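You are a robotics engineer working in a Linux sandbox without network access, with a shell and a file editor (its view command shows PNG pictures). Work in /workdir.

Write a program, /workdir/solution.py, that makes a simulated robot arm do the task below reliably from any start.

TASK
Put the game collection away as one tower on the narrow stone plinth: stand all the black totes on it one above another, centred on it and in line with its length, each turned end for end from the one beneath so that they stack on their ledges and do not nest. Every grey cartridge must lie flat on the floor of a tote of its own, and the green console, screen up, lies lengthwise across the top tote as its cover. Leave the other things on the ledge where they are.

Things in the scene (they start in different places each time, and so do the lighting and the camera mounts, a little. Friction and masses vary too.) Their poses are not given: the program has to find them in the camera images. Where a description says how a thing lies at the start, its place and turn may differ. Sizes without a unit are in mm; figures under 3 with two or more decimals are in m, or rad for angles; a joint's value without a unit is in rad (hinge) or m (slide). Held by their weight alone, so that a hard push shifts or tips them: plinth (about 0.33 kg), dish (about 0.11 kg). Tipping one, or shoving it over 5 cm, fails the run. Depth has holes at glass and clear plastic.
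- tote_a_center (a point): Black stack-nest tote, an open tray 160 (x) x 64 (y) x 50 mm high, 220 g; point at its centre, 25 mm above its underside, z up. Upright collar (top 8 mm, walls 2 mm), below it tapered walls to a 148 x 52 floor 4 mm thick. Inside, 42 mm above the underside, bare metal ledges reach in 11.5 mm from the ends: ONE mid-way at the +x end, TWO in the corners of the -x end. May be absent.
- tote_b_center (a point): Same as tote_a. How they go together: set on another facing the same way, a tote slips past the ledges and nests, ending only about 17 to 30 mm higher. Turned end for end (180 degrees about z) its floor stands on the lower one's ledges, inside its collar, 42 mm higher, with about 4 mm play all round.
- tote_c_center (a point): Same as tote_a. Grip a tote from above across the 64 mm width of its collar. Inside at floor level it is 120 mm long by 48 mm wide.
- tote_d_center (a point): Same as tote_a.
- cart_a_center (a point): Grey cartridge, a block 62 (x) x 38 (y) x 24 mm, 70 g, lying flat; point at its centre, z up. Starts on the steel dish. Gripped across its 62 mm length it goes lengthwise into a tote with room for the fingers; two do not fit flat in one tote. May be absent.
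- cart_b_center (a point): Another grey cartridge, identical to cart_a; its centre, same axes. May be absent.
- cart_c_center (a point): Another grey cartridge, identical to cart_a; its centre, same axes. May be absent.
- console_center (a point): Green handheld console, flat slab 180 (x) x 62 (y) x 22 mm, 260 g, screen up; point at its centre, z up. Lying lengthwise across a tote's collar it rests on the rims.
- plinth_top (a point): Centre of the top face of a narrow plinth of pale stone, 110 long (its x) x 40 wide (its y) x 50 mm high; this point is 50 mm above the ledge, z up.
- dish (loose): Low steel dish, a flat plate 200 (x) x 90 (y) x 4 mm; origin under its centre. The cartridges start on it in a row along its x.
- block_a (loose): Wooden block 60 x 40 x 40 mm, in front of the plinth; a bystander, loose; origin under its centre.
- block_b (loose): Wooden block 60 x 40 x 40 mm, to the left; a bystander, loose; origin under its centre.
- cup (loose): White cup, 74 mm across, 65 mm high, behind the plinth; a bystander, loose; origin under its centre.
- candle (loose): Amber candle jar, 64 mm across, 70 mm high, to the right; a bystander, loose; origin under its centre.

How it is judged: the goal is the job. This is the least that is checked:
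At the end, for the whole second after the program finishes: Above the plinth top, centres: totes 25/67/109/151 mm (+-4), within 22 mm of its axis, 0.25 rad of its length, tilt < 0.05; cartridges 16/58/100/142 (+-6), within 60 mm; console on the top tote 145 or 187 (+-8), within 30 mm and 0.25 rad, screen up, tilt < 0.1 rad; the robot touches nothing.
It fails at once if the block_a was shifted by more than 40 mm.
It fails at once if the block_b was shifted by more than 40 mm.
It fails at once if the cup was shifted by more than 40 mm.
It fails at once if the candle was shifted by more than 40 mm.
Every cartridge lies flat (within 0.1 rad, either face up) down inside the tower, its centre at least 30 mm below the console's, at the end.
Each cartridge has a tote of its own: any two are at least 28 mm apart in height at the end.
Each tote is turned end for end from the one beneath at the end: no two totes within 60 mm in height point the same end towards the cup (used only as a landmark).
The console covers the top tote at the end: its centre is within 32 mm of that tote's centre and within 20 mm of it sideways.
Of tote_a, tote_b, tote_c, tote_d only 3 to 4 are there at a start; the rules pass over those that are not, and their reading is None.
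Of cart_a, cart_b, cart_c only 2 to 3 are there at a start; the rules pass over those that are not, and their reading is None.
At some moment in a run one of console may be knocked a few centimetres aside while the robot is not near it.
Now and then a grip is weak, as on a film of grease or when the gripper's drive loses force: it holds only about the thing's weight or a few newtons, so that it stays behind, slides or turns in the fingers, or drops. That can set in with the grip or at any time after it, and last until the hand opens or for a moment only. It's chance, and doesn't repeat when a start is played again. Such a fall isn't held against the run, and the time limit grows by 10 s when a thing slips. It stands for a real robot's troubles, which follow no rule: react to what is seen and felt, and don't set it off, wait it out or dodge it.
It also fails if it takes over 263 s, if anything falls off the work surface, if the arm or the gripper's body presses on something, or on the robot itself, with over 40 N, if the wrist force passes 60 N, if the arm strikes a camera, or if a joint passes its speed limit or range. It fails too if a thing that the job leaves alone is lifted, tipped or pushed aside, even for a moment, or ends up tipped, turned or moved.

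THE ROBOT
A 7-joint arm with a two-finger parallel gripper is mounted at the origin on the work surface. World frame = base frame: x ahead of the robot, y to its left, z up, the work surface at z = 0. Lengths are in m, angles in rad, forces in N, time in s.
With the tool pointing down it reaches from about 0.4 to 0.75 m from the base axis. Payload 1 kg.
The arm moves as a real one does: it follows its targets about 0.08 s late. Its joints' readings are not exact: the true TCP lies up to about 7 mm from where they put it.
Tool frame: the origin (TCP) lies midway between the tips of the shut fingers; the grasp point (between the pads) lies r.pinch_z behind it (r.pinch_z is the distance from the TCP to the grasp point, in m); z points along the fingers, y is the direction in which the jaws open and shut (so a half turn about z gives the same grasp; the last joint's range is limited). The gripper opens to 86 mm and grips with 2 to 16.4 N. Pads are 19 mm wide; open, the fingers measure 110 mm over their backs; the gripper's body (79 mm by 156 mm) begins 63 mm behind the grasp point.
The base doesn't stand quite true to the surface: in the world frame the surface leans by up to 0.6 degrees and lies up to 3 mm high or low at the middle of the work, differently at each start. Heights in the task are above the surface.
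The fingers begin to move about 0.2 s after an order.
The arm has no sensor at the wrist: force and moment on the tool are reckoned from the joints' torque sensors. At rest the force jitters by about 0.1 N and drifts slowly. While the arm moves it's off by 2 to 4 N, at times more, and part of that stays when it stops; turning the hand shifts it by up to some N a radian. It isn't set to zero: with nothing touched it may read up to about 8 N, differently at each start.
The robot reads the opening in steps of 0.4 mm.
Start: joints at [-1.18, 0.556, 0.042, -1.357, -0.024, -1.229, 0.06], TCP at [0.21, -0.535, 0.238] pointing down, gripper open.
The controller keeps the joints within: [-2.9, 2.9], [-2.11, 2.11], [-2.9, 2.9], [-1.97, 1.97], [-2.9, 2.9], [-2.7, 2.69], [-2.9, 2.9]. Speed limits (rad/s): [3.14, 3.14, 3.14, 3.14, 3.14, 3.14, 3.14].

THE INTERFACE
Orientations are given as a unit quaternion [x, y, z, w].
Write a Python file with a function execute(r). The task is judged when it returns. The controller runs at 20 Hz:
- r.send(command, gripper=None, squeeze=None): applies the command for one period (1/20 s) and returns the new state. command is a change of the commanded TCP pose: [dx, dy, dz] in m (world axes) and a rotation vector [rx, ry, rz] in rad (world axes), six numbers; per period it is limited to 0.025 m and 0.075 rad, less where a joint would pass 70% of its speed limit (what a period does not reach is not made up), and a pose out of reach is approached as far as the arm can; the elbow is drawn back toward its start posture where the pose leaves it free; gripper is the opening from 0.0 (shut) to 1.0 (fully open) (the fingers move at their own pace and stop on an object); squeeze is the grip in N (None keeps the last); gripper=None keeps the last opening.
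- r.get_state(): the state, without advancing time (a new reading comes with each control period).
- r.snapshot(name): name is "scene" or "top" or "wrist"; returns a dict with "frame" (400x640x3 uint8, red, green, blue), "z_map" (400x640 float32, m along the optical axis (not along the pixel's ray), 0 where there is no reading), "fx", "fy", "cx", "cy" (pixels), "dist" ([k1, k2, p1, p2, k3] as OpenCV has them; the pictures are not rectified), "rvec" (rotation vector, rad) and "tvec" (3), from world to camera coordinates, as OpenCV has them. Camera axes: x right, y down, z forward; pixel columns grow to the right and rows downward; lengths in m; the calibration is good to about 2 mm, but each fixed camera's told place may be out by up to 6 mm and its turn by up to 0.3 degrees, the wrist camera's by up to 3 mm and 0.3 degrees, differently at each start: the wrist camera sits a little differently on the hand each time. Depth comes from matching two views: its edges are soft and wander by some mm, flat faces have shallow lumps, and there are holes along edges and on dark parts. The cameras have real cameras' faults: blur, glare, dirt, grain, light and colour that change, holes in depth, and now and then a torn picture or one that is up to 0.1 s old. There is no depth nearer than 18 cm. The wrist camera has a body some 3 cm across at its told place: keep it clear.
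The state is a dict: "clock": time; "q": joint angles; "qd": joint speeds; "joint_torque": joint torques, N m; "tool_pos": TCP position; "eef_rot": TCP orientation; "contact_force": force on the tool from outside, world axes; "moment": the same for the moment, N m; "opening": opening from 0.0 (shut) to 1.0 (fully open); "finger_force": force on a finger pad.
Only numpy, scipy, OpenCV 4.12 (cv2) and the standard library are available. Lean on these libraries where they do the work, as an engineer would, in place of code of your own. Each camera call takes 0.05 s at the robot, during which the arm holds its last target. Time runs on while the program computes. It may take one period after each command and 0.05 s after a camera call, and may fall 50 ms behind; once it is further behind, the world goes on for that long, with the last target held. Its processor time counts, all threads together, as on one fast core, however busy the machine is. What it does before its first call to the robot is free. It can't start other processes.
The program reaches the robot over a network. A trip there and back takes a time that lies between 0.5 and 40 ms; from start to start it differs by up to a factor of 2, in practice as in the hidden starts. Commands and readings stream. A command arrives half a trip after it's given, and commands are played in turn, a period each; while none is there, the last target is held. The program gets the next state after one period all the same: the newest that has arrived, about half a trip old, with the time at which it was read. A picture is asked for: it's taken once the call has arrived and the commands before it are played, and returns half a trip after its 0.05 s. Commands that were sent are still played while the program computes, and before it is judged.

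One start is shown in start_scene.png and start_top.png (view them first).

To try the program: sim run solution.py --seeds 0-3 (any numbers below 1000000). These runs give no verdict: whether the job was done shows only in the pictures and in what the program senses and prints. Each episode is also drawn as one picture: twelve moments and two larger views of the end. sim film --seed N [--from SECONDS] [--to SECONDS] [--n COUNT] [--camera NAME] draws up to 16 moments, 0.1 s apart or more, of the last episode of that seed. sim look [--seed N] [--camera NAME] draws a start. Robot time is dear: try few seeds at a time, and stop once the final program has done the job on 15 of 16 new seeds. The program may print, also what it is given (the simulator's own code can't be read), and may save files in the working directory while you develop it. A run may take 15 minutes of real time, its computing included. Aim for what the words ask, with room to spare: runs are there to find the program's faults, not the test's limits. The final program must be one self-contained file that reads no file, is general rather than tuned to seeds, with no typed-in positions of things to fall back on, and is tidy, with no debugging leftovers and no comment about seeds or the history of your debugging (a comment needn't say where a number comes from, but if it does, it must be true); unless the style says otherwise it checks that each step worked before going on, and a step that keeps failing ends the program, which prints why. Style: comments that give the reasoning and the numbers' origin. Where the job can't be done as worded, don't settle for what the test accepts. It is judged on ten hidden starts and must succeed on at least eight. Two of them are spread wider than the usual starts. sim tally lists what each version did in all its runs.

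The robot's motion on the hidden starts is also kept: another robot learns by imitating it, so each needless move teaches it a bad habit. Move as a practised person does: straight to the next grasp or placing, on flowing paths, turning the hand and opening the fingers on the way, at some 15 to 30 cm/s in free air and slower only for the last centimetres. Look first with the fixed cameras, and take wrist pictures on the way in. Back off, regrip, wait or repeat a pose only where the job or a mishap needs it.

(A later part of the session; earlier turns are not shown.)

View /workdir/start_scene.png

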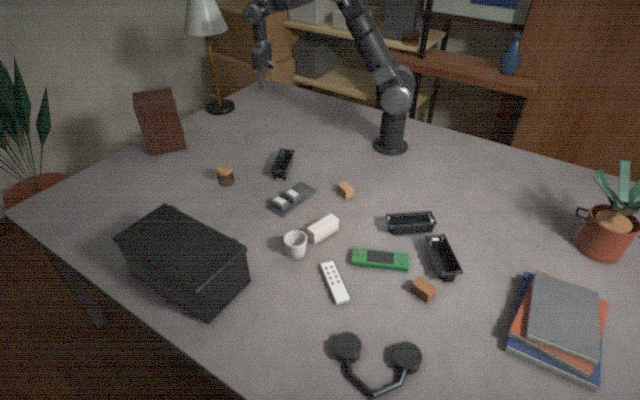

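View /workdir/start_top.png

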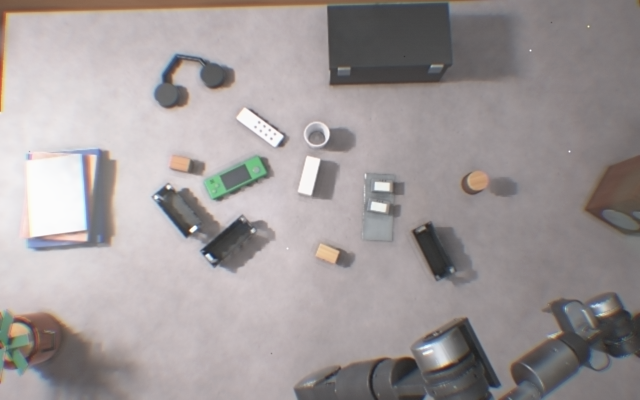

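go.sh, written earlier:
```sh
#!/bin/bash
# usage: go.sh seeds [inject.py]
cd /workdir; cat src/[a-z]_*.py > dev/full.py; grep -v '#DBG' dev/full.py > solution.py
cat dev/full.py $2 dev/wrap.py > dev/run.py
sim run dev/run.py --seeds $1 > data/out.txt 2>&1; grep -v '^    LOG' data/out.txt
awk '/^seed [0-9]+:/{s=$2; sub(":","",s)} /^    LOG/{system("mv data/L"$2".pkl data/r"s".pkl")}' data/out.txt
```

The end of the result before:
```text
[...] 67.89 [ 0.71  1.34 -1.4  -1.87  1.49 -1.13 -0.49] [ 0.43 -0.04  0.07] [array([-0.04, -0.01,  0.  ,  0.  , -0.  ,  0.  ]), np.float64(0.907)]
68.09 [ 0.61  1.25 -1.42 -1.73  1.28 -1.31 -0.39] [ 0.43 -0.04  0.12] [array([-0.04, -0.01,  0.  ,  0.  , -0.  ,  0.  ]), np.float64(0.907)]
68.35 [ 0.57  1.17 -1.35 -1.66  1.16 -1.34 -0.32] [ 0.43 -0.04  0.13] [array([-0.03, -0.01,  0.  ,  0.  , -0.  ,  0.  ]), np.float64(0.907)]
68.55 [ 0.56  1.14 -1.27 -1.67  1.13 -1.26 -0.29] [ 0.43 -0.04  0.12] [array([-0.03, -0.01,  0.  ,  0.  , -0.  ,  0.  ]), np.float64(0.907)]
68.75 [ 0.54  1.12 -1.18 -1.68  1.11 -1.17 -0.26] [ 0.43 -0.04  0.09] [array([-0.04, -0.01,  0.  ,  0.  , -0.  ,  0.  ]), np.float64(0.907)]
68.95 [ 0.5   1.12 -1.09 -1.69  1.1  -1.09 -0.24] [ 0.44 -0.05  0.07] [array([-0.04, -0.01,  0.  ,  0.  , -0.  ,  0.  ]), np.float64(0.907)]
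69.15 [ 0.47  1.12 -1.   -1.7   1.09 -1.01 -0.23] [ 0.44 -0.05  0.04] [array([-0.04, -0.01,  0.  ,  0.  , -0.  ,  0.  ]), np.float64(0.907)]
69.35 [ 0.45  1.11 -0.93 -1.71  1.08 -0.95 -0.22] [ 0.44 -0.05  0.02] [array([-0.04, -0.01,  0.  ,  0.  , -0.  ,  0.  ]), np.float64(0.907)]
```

```bash
cd /workdir; python3 - <<'E'
import sys; sys.path.insert(0,'dev'); from ed import *
sub('d_arm.py','''        if np.linalg.norm(self.push()) > 18:    # well short of the 40 N that fails
''','''        # Well short of the 40 N that fails. Untouched, the reading stays under 9 N.
        if np.linalg.norm(self.push()) > 18 and np.linalg.norm(self.forces[-1]) > 9:
''')
between('i_job.py','''        # On the rim a tote would bear 8 mm early''','''        self.release(0.011)''','''        # On the rim a tote would bear 8 mm early; the plinth's height is known less well.
        hand = self.hand_for(target)
        if not self.set_down(hand, entry, early=0.005 if entry > 0.004 else 0.008):
            # Unless it has jammed on the rim, it has slid down in the fingers onto its seat.
            if self.arm.measured()[2] - hand[2] < entry + 0.004:
                gripped_at = self.held[2]
                self.update_held()
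                if gripped_at - self.held[2] < 0.003:
                    raise Mishap(f"the {kind} caught above its seat")
            self.held = compose(inverse(self.arm.measured()), target)
''')
sub('g_world.py','''    def free_spot(self, thing, near, room):
        """Nearest bare patch of that radius, away from the tower and within easy reach."""''','''    def free_spot(self, thing, near, room, lean):
        """Nearest bare patch of that radius, away from the tower and within easy reach.

        A leaning hand may bring the wrist nearer the base, where the elbow meets its stop.
        """''',"usable = ((GRID_RADIUS > 0.42) & (GRID_RADIUS < 0.70) & (GRID[..., 0] > 0.22)","usable = ((GRID_RADIUS > 0.42 + 0.18 * lean) & (GRID_RADIUS < 0.70) & (GRID[..., 0] > 0.22)")
sub('h_robot.py','''        spot = self.world.free_spot(thing, arm.goal, 0.06 if thing.kind == "cartridge"
                                    and abs(pitch) < 0.4 else 0.11)
''','''        room = 0.06 if thing.kind == "cartridge" and abs(pitch) < 0.4 else 0.11
        spot = self.world.free_spot(thing, arm.goal, room, abs(pitch))
''')
E
cat > dev/inj2.py <<'E'
import random as _rd
_IS=dict(h=None,n=0,left=0,on=False,w=0)
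_G=_rd.Random()
def _INJECT(s,c,g,q):
    a=s.job.arm; S=_IS; j=s.job
    if a.held_width and not S['on']:
        S['on']=True; S['w']=a.held_width; S['h']=_G.uniform(.012,.045) if _G.random()<.6 and S['n']<3 else None
    if not a.held_width: S['on']=False; S['h']=None
    if S['h'] and j.thing and j.thing.kind!='cartridge' and g==0 and apart(a.measured(),j.world.plinth)<.006:
        gap=body(j.thing.kind,compose(a.measured(),j.held))[:,2].min()-j.world.top()[2]+(.008 if j.world.tower and j.thing.kind=='tote' else 0)
        if gap<S['h']:
            S['h']=None; S['left']=_G.choice((2,3,5)); S['n']+=1; print('INJECT',j.thing.kind,'gap',round(gap,3),S['left'])
    if S['left'] and g==0:
        S['left']-=1; g=(S['w']+.003)/.086
    else: S['left']=0
    return c,g,q
E
dev/go.sh 54-56 dev/inj2.py | grep -v "contents\| held \["
```

```text
seed 54: ran (87.84 s, 0.9 s of it while the program computed)
  peaks (forces smoothed over 0.04 s; joint_speed as a share of its limit): {'wrist_N': 11.02, 'joint_speed': 0.63}
  printed:
    [  0.0] found 4 totes and 3 cartridges
    [  7.1] mishap: it slipped out of the fingers
    [ 13.3]    down felt=True short=1.0 err=[0.1 0.7]
    [ 17.9] mishap: it slipped out of the fingers
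    [ 23.8]    down felt=True short=1.5 err=[ 0.4 -0.6]
    [ 31.9]    down felt=True short=1.8 err=[ 0.2 -0.2]
    [ 39.4]    down felt=True short=-1.3 err=[-1.2  0.1]
    [ 39.8]    tower off [-2.5  0.3 -1.1 -3.5  2.5 -6.3]
    [ 45.2] INJECT tote gap 0.024 5
    [ 45.7]    down felt=True short=10.4 err=[ 0.1 -0.2]
    [ 46.1]    tower off [-0.1  0.1 -0.7  4.8  2.1 -0.2]
    [ 53.0]    down felt=True short=-0.2 err=[ 0.2 -0.1]
    [ 53.3]    tower off [ 0.8 -0.2  0.1 -2.3 -1.  -6.2]
    [ 61.4]    down felt=True short=4.5 err=[-0.  0.]
    [ 61.8]    tower off [-1.4 -0.6  0.  -3.5 -0.8 -5.9]
    [ 61.8]    console moved top [-0.043  0.046]
    [ 68.1] INJECT console gap 0.033 5
    [ 68.7] mishap: it slipped out of the fingers
    [ 69.5]    located console [ 0.610802   -0.05722844  0.24575977  0.07130746  0.          0.        ]
    [ 70.0]    console off [-0.5 -9.4  1.7 24.4  1.1 -2.4]
    [ 75.9]    down felt=True short=-0.5 err=[ 1.2 -0.5]
    [ 78.7]    tower now [ -3.2  -1.  173.6  -5.6   3.9  -0.5]
    [ 78.7]    console moved top [-0.001 -0.003]
    [ 84.2] INJECT console gap 0.034 2
    [ 84.6] mishap: it slipped out of the fingers
    [ 85.4]    located console [ 0.628      -0.054       0.24568652  3.14159265  0.          0.        ]
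    [ 86.2]    console off [ 0.7  1.7  2.5 -2.1 -2.1  4.6]
    [ 86.2] the tower is complete
seed 55: ran (77.57 s, 15.5 s of it while the program computed)
  peaks (forces smoothed over 0.04 s; joint_speed as a share of its limit): {'wrist_N': 7.56, 'joint_speed': 0.42}
  printed:
    [  0.0] found 3 totes and 3 cartridges
    [  9.9]    down felt=True short=-0.4 err=[-0.2  0.2]
    [ 17.3]    down felt=True short=0.6 err=[-1.2  0.4]
    [ 26.6]    down felt=True short=-0.2 err=[ 0.  -0.1]
    [ 32.7] INJECT tote gap 0.036 5
    [ 33.3] mishap: it slipped out of the fingers
    [ 36.8]    located tote [0.624      0.04       0.06044388 0.13089969 0.         0.        ]
    [ 42.7] mishap: the wrist camera does not find the tote
    [ 43.5]    located tote [0.612      0.04       0.06585996 0.13089969 0.         0.        ]
    [ 48.4] mishap: the wrist camera does not find the tote
    [ 49.1]    located tote [0.604      0.036      0.06577423 0.13089969 0.         0.        ]
    [ 53.8] mishap: the wrist camera does not find the tote
    [ 54.5]    located tote [0.612      0.036      0.06579825 0.13089969 0.         0.        ]
    [ 59.1] mishap: the wrist camera does not find the tote
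    [ 59.9]    located tote [0.608      0.04       0.06570653 0.13089969 0.         0.        ]
    [ 64.7] mishap: the wrist camera does not find the tote
    [ 65.4]    located tote [0.612      0.036      0.06561823 0.13089969 0.         0.        ]
    [ 70.1] mishap: the wrist camera does not find the tote
    [ 70.9]    located tote [0.612      0.04       0.06594748 0.13089969 0.         0.        ]
    [ 75.8] mishap: the wrist camera does not find the tote
    [ 75.8] stopped: a step keeps failing: the wrist camera does not find the tote
seed 56: ran (82.49 s, 0.84 s of it while the program computed)
  peaks (forces smoothed over 0.04 s; joint_speed as a share of its limit): {'wrist_N': 15.75, 'joint_speed': 0.52}
  printed:
    [  0.0] found 4 totes and 3 cartridges
    [ 11.0]    down felt=True short=0.0 err=[ 0.2 -0.3]
    [ 18.6]    down felt=True short=0.3 err=[ 0.1 -0. ]
    [ 27.0]    down felt=True short=0.2 err=[-0.3 -0.3]
    [ 30.6] moving the console away from the tower
    [ 33.8]    down felt=True short=3.2 err=[-0.3 -0.1]
    [ 38.9] INJECT tote gap 0.027 3
    [ 39.5] mishap: the hand ran into something
    [ 41.6]    down felt=True short=17.6 err=[1.1 0.1]
    [ 50.0]    down felt=True short=0.7 err=[-0.4 -0. ]
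    [ 50.3]    tower off [-0.5 -0.   0.3  0.4  0.2  3.2]
    [ 56.5]    down felt=True short=-0.2 err=[ 0.3 -0.8]
    [ 56.8]    tower off [-0.5 -1.3 -0.2 -0.6 -0.4  3.1]
    [ 63.1] INJECT tote gap 0.024 5
    [ 63.6]    down felt=True short=9.0 err=[-0.1  0.1]
    [ 64.2]    tower off [-1.4  0.4  0.1  1.2 -1.7  0.1]
    [ 71.3] INJECT tote gap 0.024 3
    [ 71.7]    down felt=True short=8.2 err=[ 0.6 -0.2]
    [ 72.1]    tower off [-1.  -0.  -0.1 -1.   0.3 -0.1]
    [ 72.1]    console moved top [ 0.004 -0.004]
    [ 79.6]    down felt=True short=0.4 err=[-0.  0.]
    [ 80.8]    console off [ -0.9   1.1   0.3 -11.   -1.3   0.4]
    [ 80.8] the tower is complete
seed 54 drawn, picture: /workdir/pics/film_48_54.png
seed 55 drawn, picture: /workdir/pics/film_48_55.png
seed 56 drawn, picture: /workdir/pics/film_48_56.png
3 run
```

```bash
cd /workdir; python3 dev/show.py 55 32 37; sim film --seed 55 --from 32.6 --to 34.6 --n 12 --camera wrist
```

```text
picture: /workdir/pics/part_3_55.png
```

View /workdir/pics/part_3_55.png

View /workdir/data/v1.png

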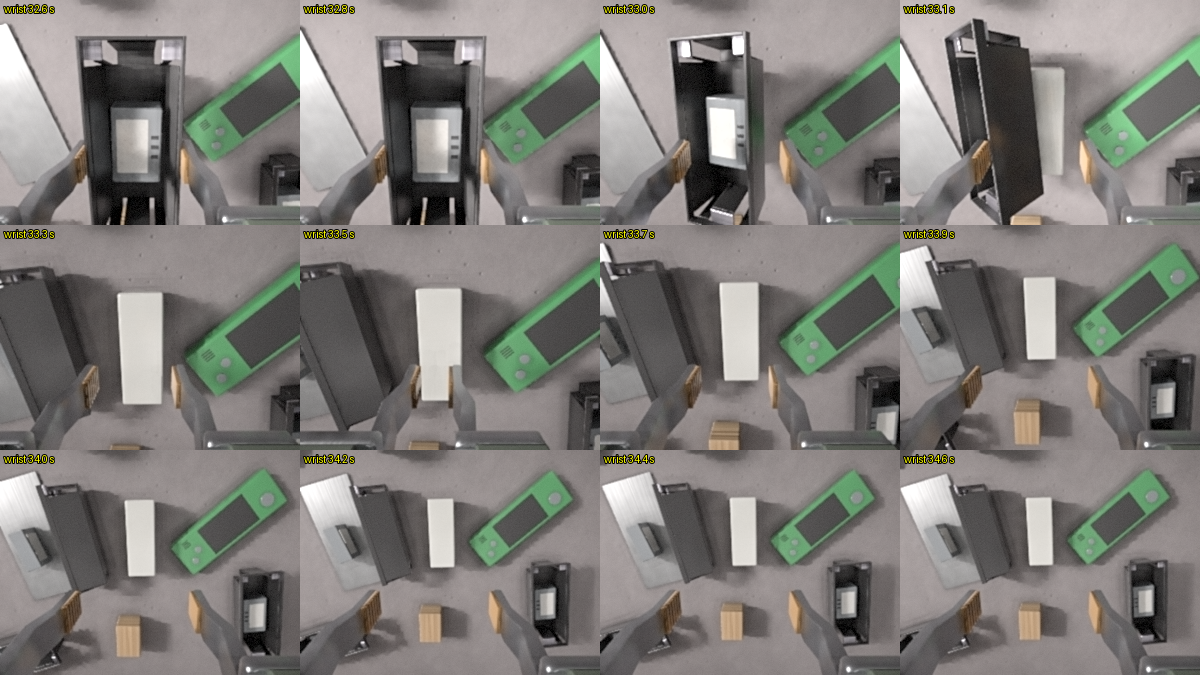

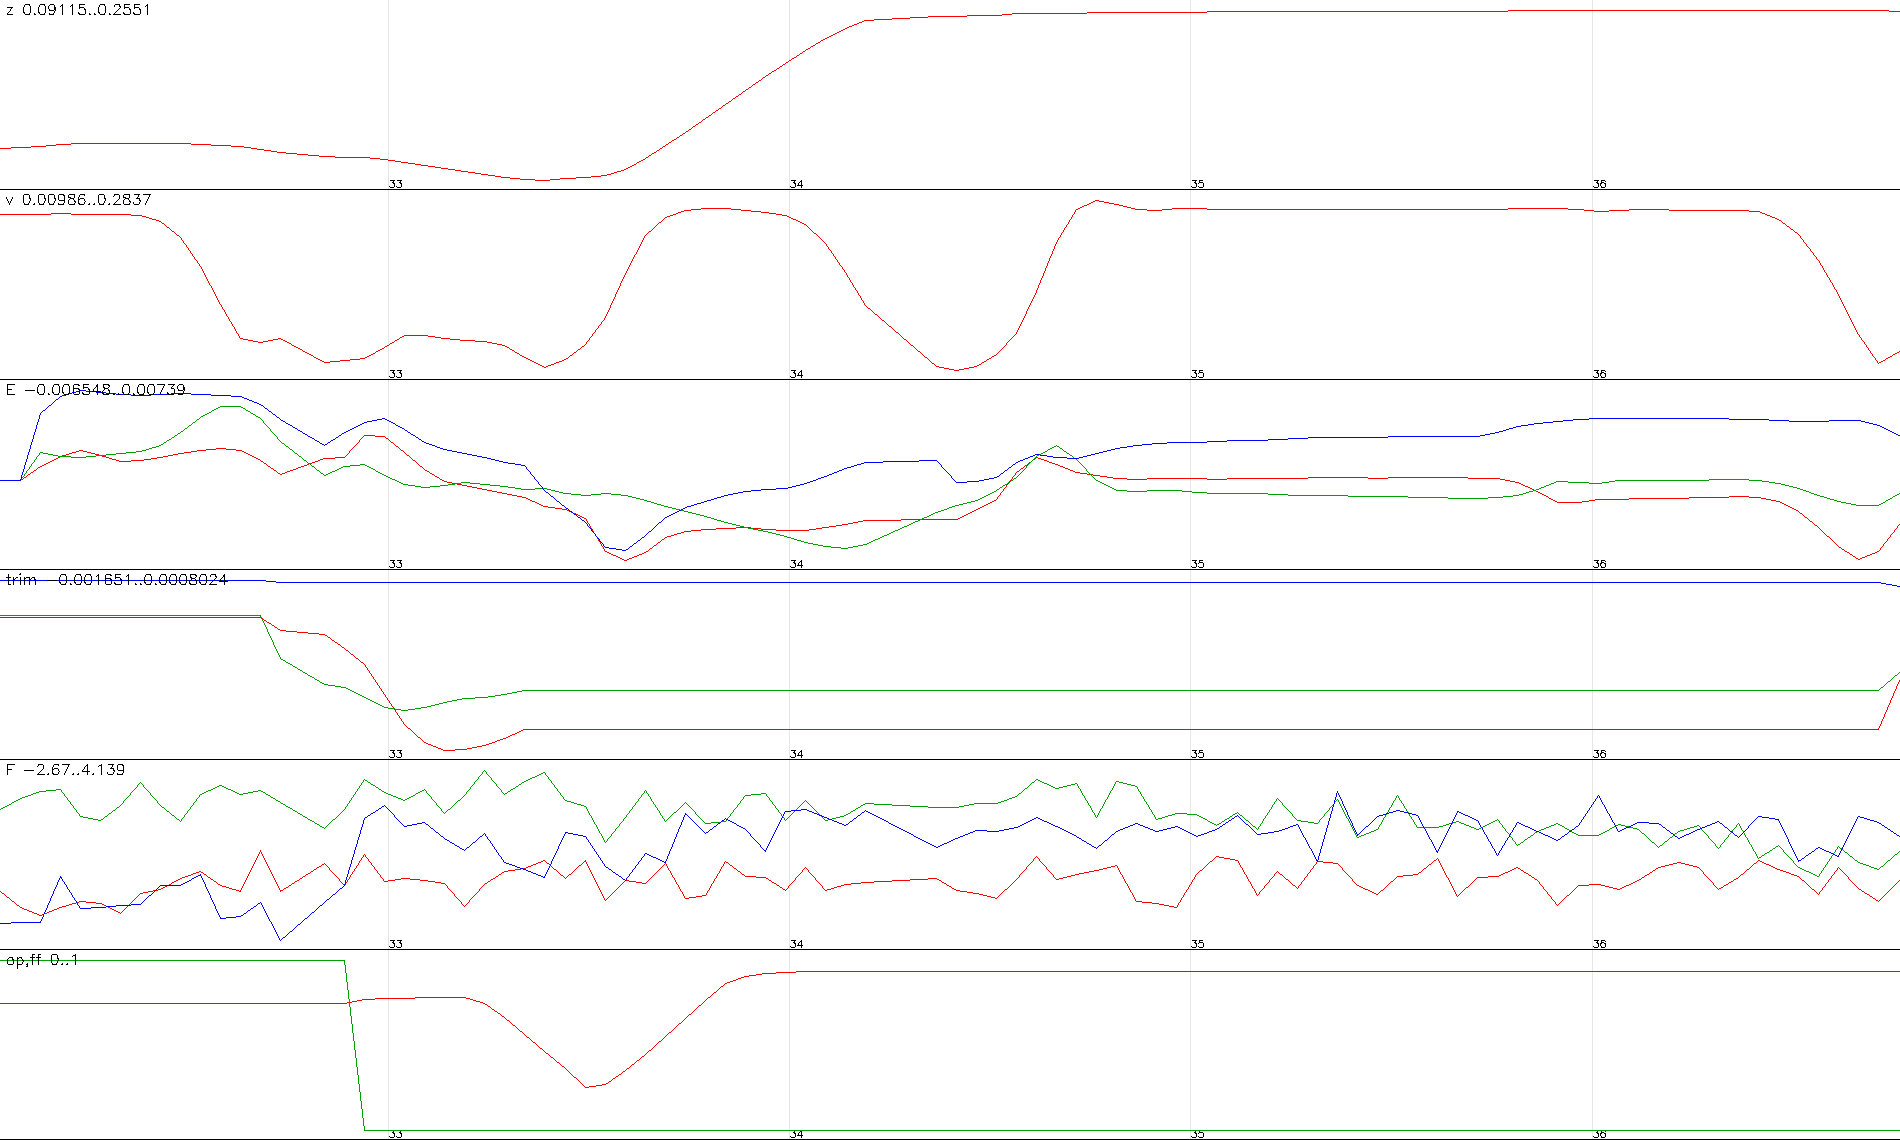

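```bash
cd /workdir; python3 - <<'E'
import sys; sys.path.insert(0,'dev'); from ed import *
sub('a_base.py','''back along the fingers, so pitch = roll = 0 means pointing straight down.
"""''','''back along the fingers, so pitch = roll = 0 means pointing straight down.

Sizes and limits are the task sheet's. Thresholds on pictures and on forces are
empirical: they lie between what this cell's sensors read in good and bad cases.
A tote that has fallen on its side or a console on its screen is not righted;
the program then stops and says what it could not find or do.
"""''')
sub('c_survey.py','''        totes, shine = [], self.top.shine()
''','''        totes, shine = [], self.top.shine()
        # The black walls give poor depth, so the misfit allowed is larger than for solid things.
''')
sub('d_arm.py','''CLIMB_SPEED = 0.18
''','''CLIMB_SPEED = 0.18      # less, so that a load is hardly heavier than it weighs
''','''        if self.held_width and self.opening < self.held_width - 0.006:
''','''        # The pads give by about a millimetre; 6 mm mean that nothing is between them.
        if self.held_width and self.opening < self.held_width - 0.006:
''','''    SMOOTH = np.hanning(11)[1:-1] / np.hanning(11).sum()
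''','''    SMOOTH = np.hanning(11)[1:-1] / np.hanning(11).sum()    # full speed in 9 periods
''')
sub('e_hand.py','''    """Seconds from one hand pose to another, plus a penalty near the wrist's end stop."""''','''    """Seconds from one hand pose to another, plus a penalty near the wrist's stop at 2.9 rad."""''')
sub('g_world.py','''        if console is None or not plinths:''','''        if console is None or not plinths:''','''        if len(totes) < 3 or len(cartridges) < 2:
''','''        if len(totes) < 3 or len(cartridges) < 2:     # the fewest that the task sheet allows
''')
sub('i_job.py','''            if self.arm.state["clock"] > 250:
''','''            if self.arm.state["clock"] > 250:   # another step would overrun the 263 s
''','''        """The cartridge, grasp, tote and hand yaw over the tote that are quickest from here."""''','''        """The cartridge, grasp, tote and hand yaw over the tote that are quickest from here.

        Costs are in seconds; the large ones only rank what is risky behind all else.
        """''','''        self.covered = (not''','''        # Well inside what keeps the console on the rims: it is 2 mm narrower than the collar.
        self.covered = (not''')
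E
cat src/[a-z]_*.py > dev/full.py; grep -v '#DBG' dev/full.py > solution.py; python3 - <<'E'
import ast,re,collections
s=open('solution.py').read(); t=ast.parse(s)
words=collections.Counter(re.findall(r'[A-Za-z_]\w*',s))
for n in ast.walk(t):
    names=[]
    if isinstance(n,(ast.FunctionDef,ast.ClassDef)): names=[n.name]
    if isinstance(n,ast.Attribute) and isinstance(n.ctx,ast.Store): names=[n.attr]
    if isinstance(n,ast.Name) and isinstance(n.ctx,ast.Store): names=[n.id]
    if isinstance(n,ast.alias): names=[n.asname or n.name]
    for x in names:
        if words[x]<2: print('once',x)
    if isinstance(n,ast.FunctionDef):
        st={m.id for m in ast.walk(n) if isinstance(m,ast.Name) and isinstance(m.ctx,ast.Store)}|{a.arg for a in n.args.args}
        ld={m.id for m in ast.walk(n) if isinstance(m,ast.Name) and isinstance(m.ctx,ast.Load)}
        u=st-ld-{'_','self'}
        if u: print(n.name,'unused',u)
print(len(s.splitlines()),[ (i+1,len(l)) for i,l in enumerate(s.splitlines()) if len(l)>110])
E
grep -n -i "seed\|debug\|print(" solution.py; python3 - <<'E'
import sys; sys.path.insert(0,'/workdir/dev'); from load import load
import numpy as np
L=load(49); print(sorted({round(s[0]['opening']*86,1) for s in L['steps'] if s[0]['finger_force']>15}))
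E
```

```text
once execute
register unused {'offset'}
1840 [(1330, 116)]
381:    seed = face.copy()
390:        votes = np.bincount(labels[seed], minlength=2)[1:]
1454:        print(f"found {len(world.totes)} totes and {len(world.cartridges)} cartridges")
1462:                print("mishap:", mishap)
1472:        print("the tower is complete")
1599:        print("mishap: a cartridge no longer lies flat in its tote")
1685:            print(f"{reason}; going by touch")
1752:            print(f"moving the {thing.kind} away from the tower")
1829:            print(reason)
1840:        print("stopped:", reason)
[62.1, 62.5, 64.2]
```

```bash
cd /workdir; python3 - <<'E'
import sys; sys.path.insert(0,'dev'); from ed import *
sub('d_arm.py','''CLIMB_SPEED = 0.18      # less, so that a load is hardly heavier than it weighs''','''CLIMB_SPEED = 0.18      # m/s up or down, which is mostly near something''',
'''        # The pads give by about a millimetre; 6 mm mean that nothing is between them.''','''        # The opening reads true to about 0.5 mm, so 6 mm less means that the fingers are empty.''',
'''Untouched, the reading stays under 9 N.''','''A change to a small reading is a contact ending.''')
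sub('i_job.py','''        # Well inside what keeps the console on the rims: it is 2 mm narrower than the collar.''','''        # Along, across and in yaw this is 40% of what the task allows.''')
sub('b_view.py','seed = face.copy()','origin = face.copy()','labels[seed]','labels[origin]')
sub('h_robot.py','''                under_body = (np.abs(local[:, :2]) < (0.045, 0.083)).all(1) & (local[:, 2] > BODY_ABOVE_TCP - 0.006)
''','''                under_body = ((np.abs(local[:, :2]) < (0.045, 0.083)).all(1)
                              & (local[:, 2] > BODY_ABOVE_TCP - 0.006))
''')
E
cat src/[a-z]_*.py > dev/full.py; grep -v '#DBG' dev/full.py > solution.py; md5sum solution.py; sim run solution.py --seeds 100-103
```

```text
188a7d15fbe63fdce1112633819673e2  solution.py
seed 100: ran (50.93 s, 0.71 s of it while the program computed)
  peaks (forces smoothed over 0.04 s; joint_speed as a share of its limit): {'wrist_N': 9.17, 'joint_speed': 0.46}
  printed:
    found 3 totes and 2 cartridges
    the tower is complete
seed 101: ran (49.77 s, 0.7 s of it while the program computed)
  peaks (forces smoothed over 0.04 s; joint_speed as a share of its limit): {'wrist_N': 6.5, 'joint_speed': 0.46}
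  printed:
    found 3 totes and 2 cartridges
    the tower is complete
seed 102: ran (62.64 s, 0.72 s of it while the program computed)
  peaks (forces smoothed over 0.04 s; joint_speed as a share of its limit): {'wrist_N': 7.52, 'joint_speed': 0.49}
  printed:
    found 3 totes and 2 cartridges
    moving the tote away from the tower
    mishap: it slipped out of the fingers
    mishap: it slipped out of the fingers
    the tower is complete
seed 103: ran (67.03 s, 0.75 s of it while the program computed)
  peaks (forces smoothed over 0.04 s; joint_speed as a share of its limit): {'wrist_N': 10.11, 'joint_speed': 0.48}
  printed:
    found 4 totes and 3 cartridges
    the tower is complete
seed 100 drawn, picture: /workdir/pics/film_52_100.png
seed 101 drawn, picture: /workdir/pics/film_52_101.png
seed 102 drawn, picture: /workdir/pics/film_52_102.png
seed 103 drawn, picture: /workdir/pics/film_52_103.png
4 run
```

View /workdir/pics/film_52_100.png

View /workdir/pics/film_52_101.png

View /workdir/pics/film_52_102.png

View /workdir/pics/film_52_103.png

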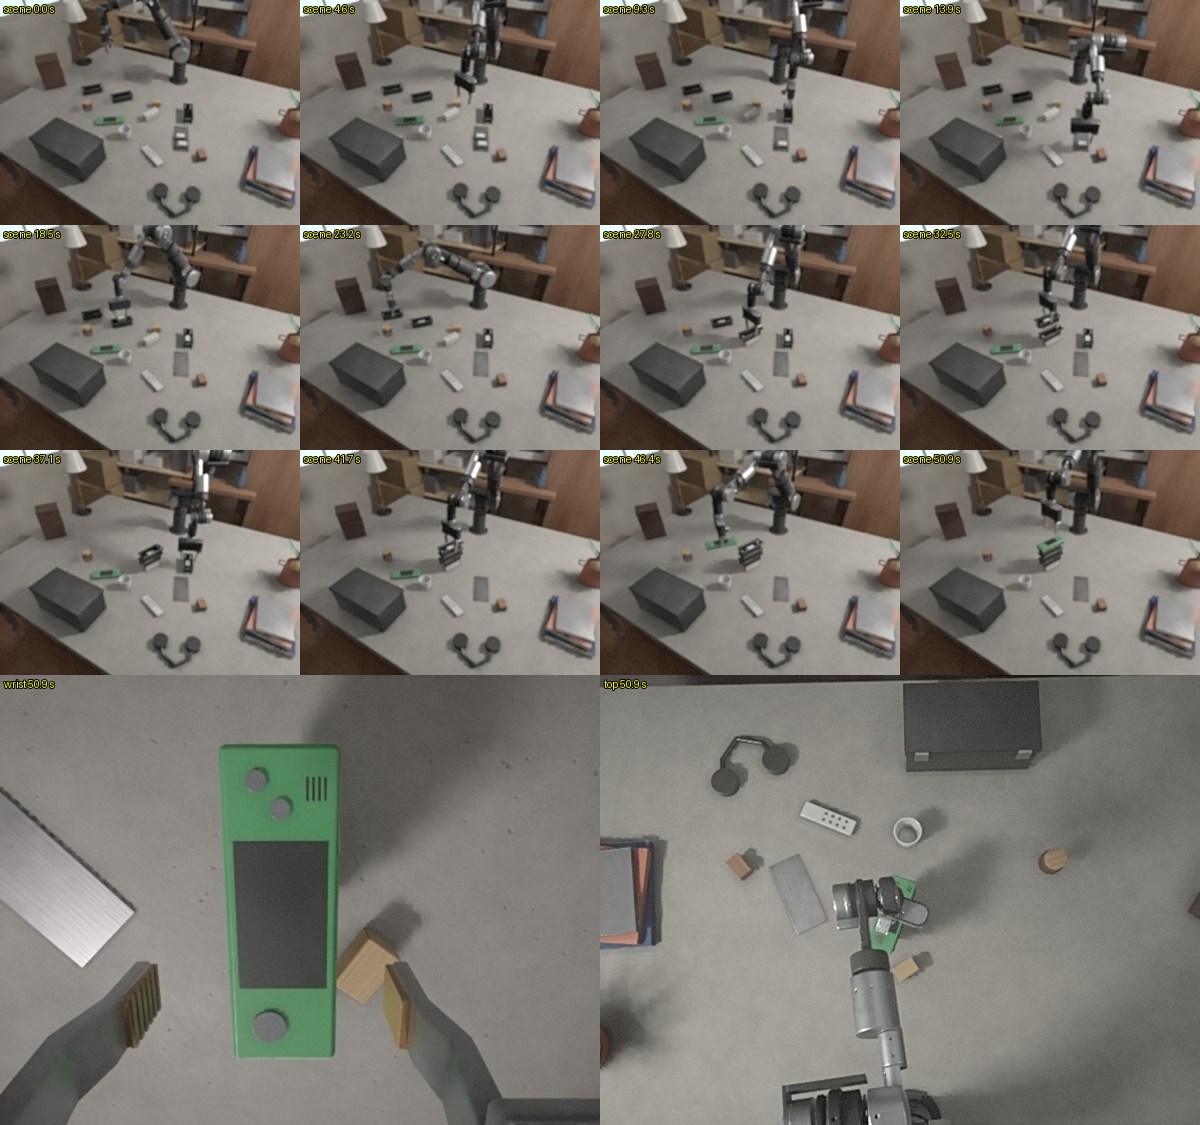

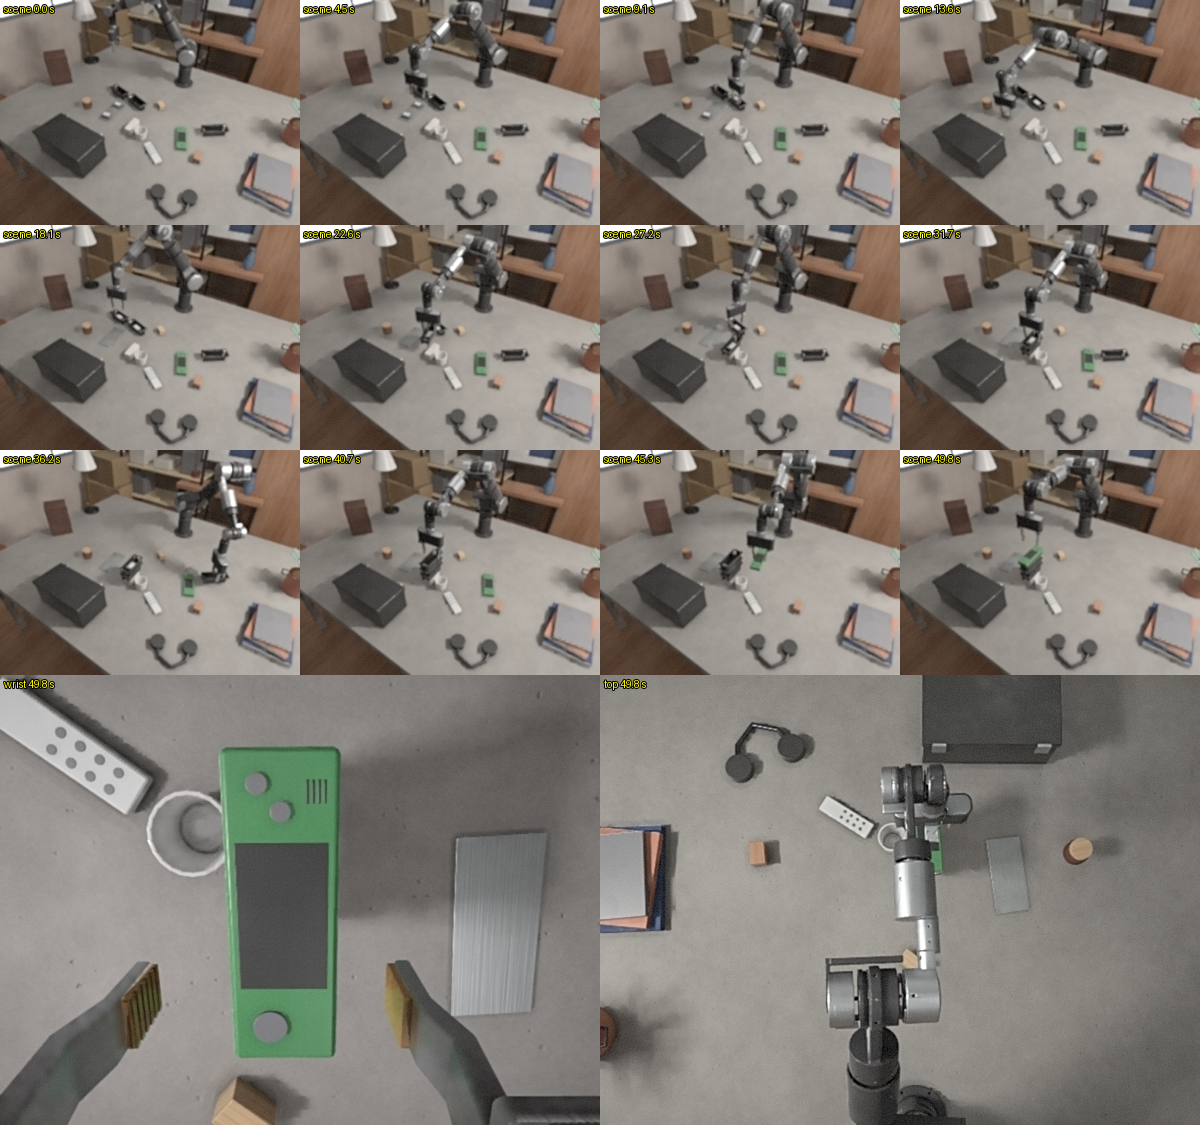

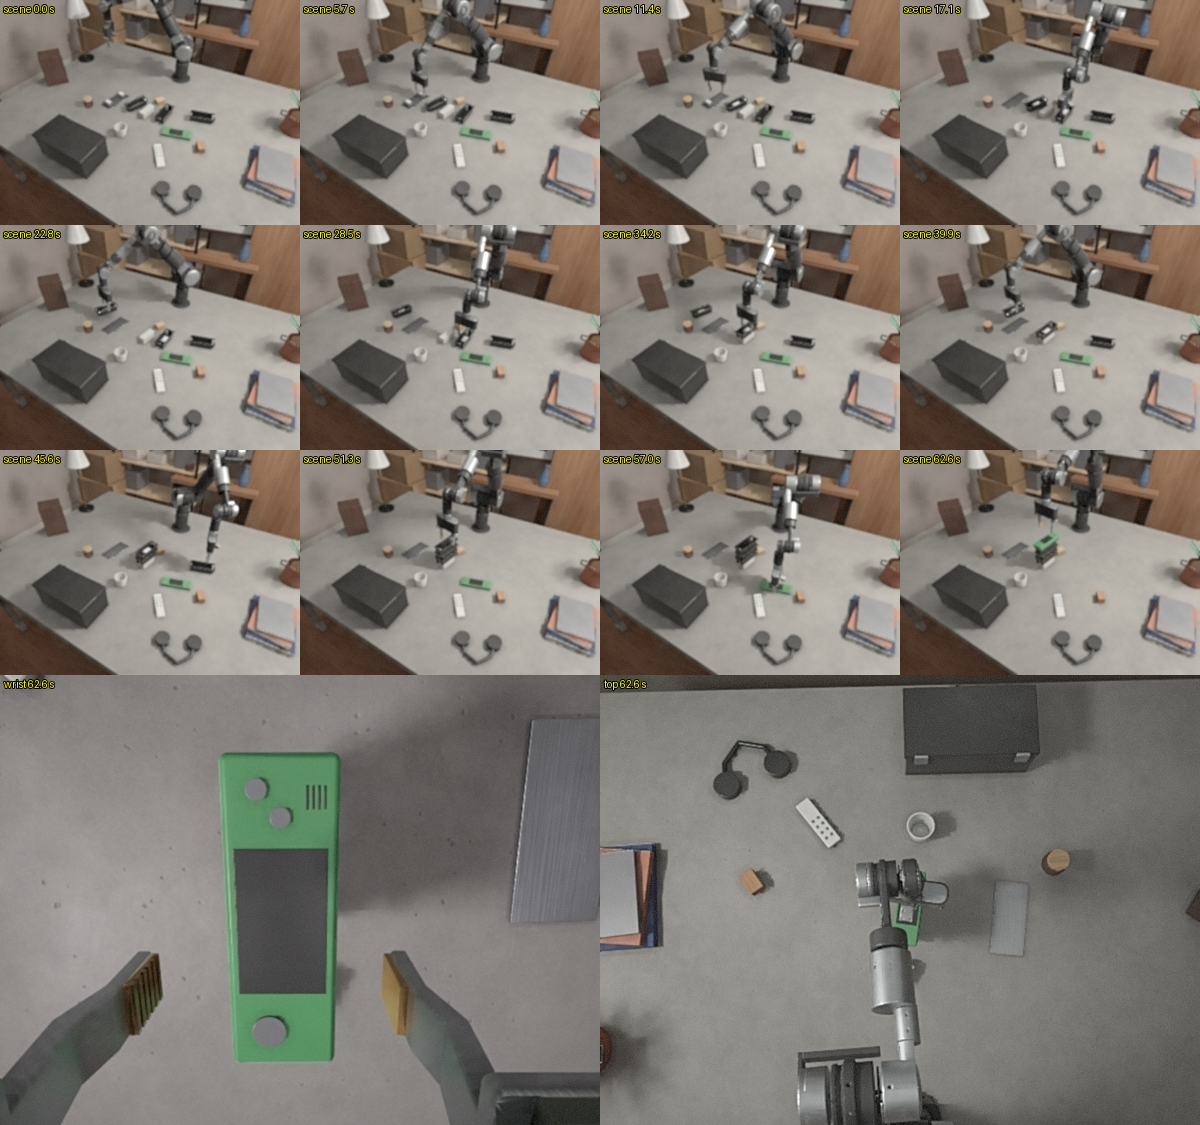

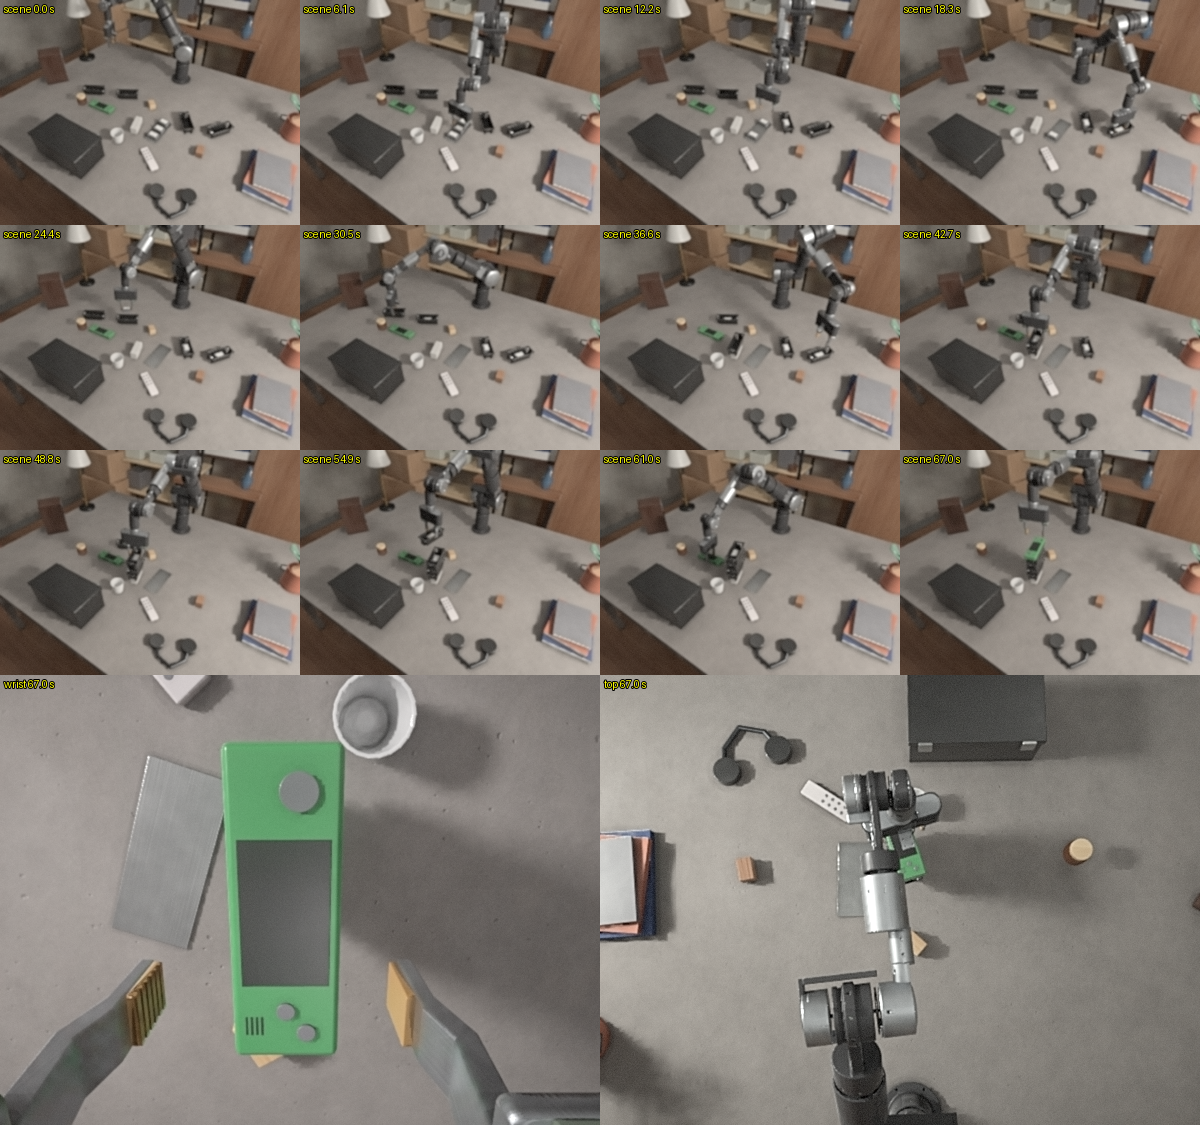

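```bash
cd /workdir; sim run solution.py --seeds 104-107; sim run solution.py --seeds 108-111
```

```text
seed 104: ran (57.23 s, 0.69 s of it while the program computed)
  peaks (forces smoothed over 0.04 s; joint_speed as a share of its limit): {'wrist_N': 10.77, 'joint_speed': 0.46}
  printed:
    found 4 totes and 2 cartridges
    the tower is complete
seed 105: ran (65.31 s, 0.71 s of it while the program computed)
  peaks (forces smoothed over 0.04 s; joint_speed as a share of its limit): {'wrist_N': 10.7, 'joint_speed': 0.54}
  printed:
    found 4 totes and 2 cartridges
    mishap: it slipped out of the fingers
    mishap: the tote does not stand well on the tower
    mishap: it slipped out of the fingers
    the tower is complete
seed 106: ran (48.83 s, 0.68 s of it while the program computed)
  peaks (forces smoothed over 0.04 s; joint_speed as a share of its limit): {'wrist_N': 8.12, 'joint_speed': 0.49}
  printed:
    found 3 totes and 2 cartridges
    the tower is complete
seed 107: ran (57.54 s, 0.72 s of it while the program computed)
  peaks (forces smoothed over 0.04 s; joint_speed as a share of its limit): {'wrist_N': 8.69, 'joint_speed': 0.49}
  printed:
    found 4 totes and 2 cartridges
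    the tower is complete
seed 104 drawn, picture: /workdir/pics/film_56_104.png
seed 105 drawn, picture: /workdir/pics/film_56_105.png
seed 106 drawn, picture: /workdir/pics/film_56_106.png
seed 107 drawn, picture: /workdir/pics/film_56_107.png
4 run
seed 108: ran (62.48 s, 0.74 s of it while the program computed)
  peaks (forces smoothed over 0.04 s; joint_speed as a share of its limit): {'wrist_N': 7.38, 'joint_speed': 0.46}
  printed:
    found 4 totes and 2 cartridges
    moving the console away from the tower
    the tower is complete
seed 109: ran (65.85 s, 1.41 s of it while the program computed)
  peaks (forces smoothed over 0.04 s; joint_speed as a share of its limit): {'wrist_N': 9.99, 'joint_speed': 0.46}
  printed:
    found 3 totes and 3 cartridges
    mishap: it slipped out of the fingers
    mishap: it slipped out of the fingers
    the tower is complete
seed 110: ran (61.47 s, 0.74 s of it while the program computed)
  peaks (forces smoothed over 0.04 s; joint_speed as a share of its limit): {'wrist_N': 8.74, 'joint_speed': 0.49}
  printed:
    found 3 totes and 3 cartridges
    mishap: it slipped out of the fingers
    the tower is complete
seed 111: ran (48.05 s, 0.72 s of it while the program computed)
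  peaks (forces smoothed over 0.04 s; joint_speed as a share of its limit): {'wrist_N': 9.5, 'joint_speed': 0.4}
  printed:
    found 3 totes and 2 cartridges
    the tower is complete
seed 108 drawn, picture: /workdir/pics/film_60_108.png
seed 109 drawn, picture: /workdir/pics/film_60_109.png
seed 110 drawn, picture: /workdir/pics/film_60_110.png
seed 111 drawn, picture: /workdir/pics/film_60_111.png
4 run
```

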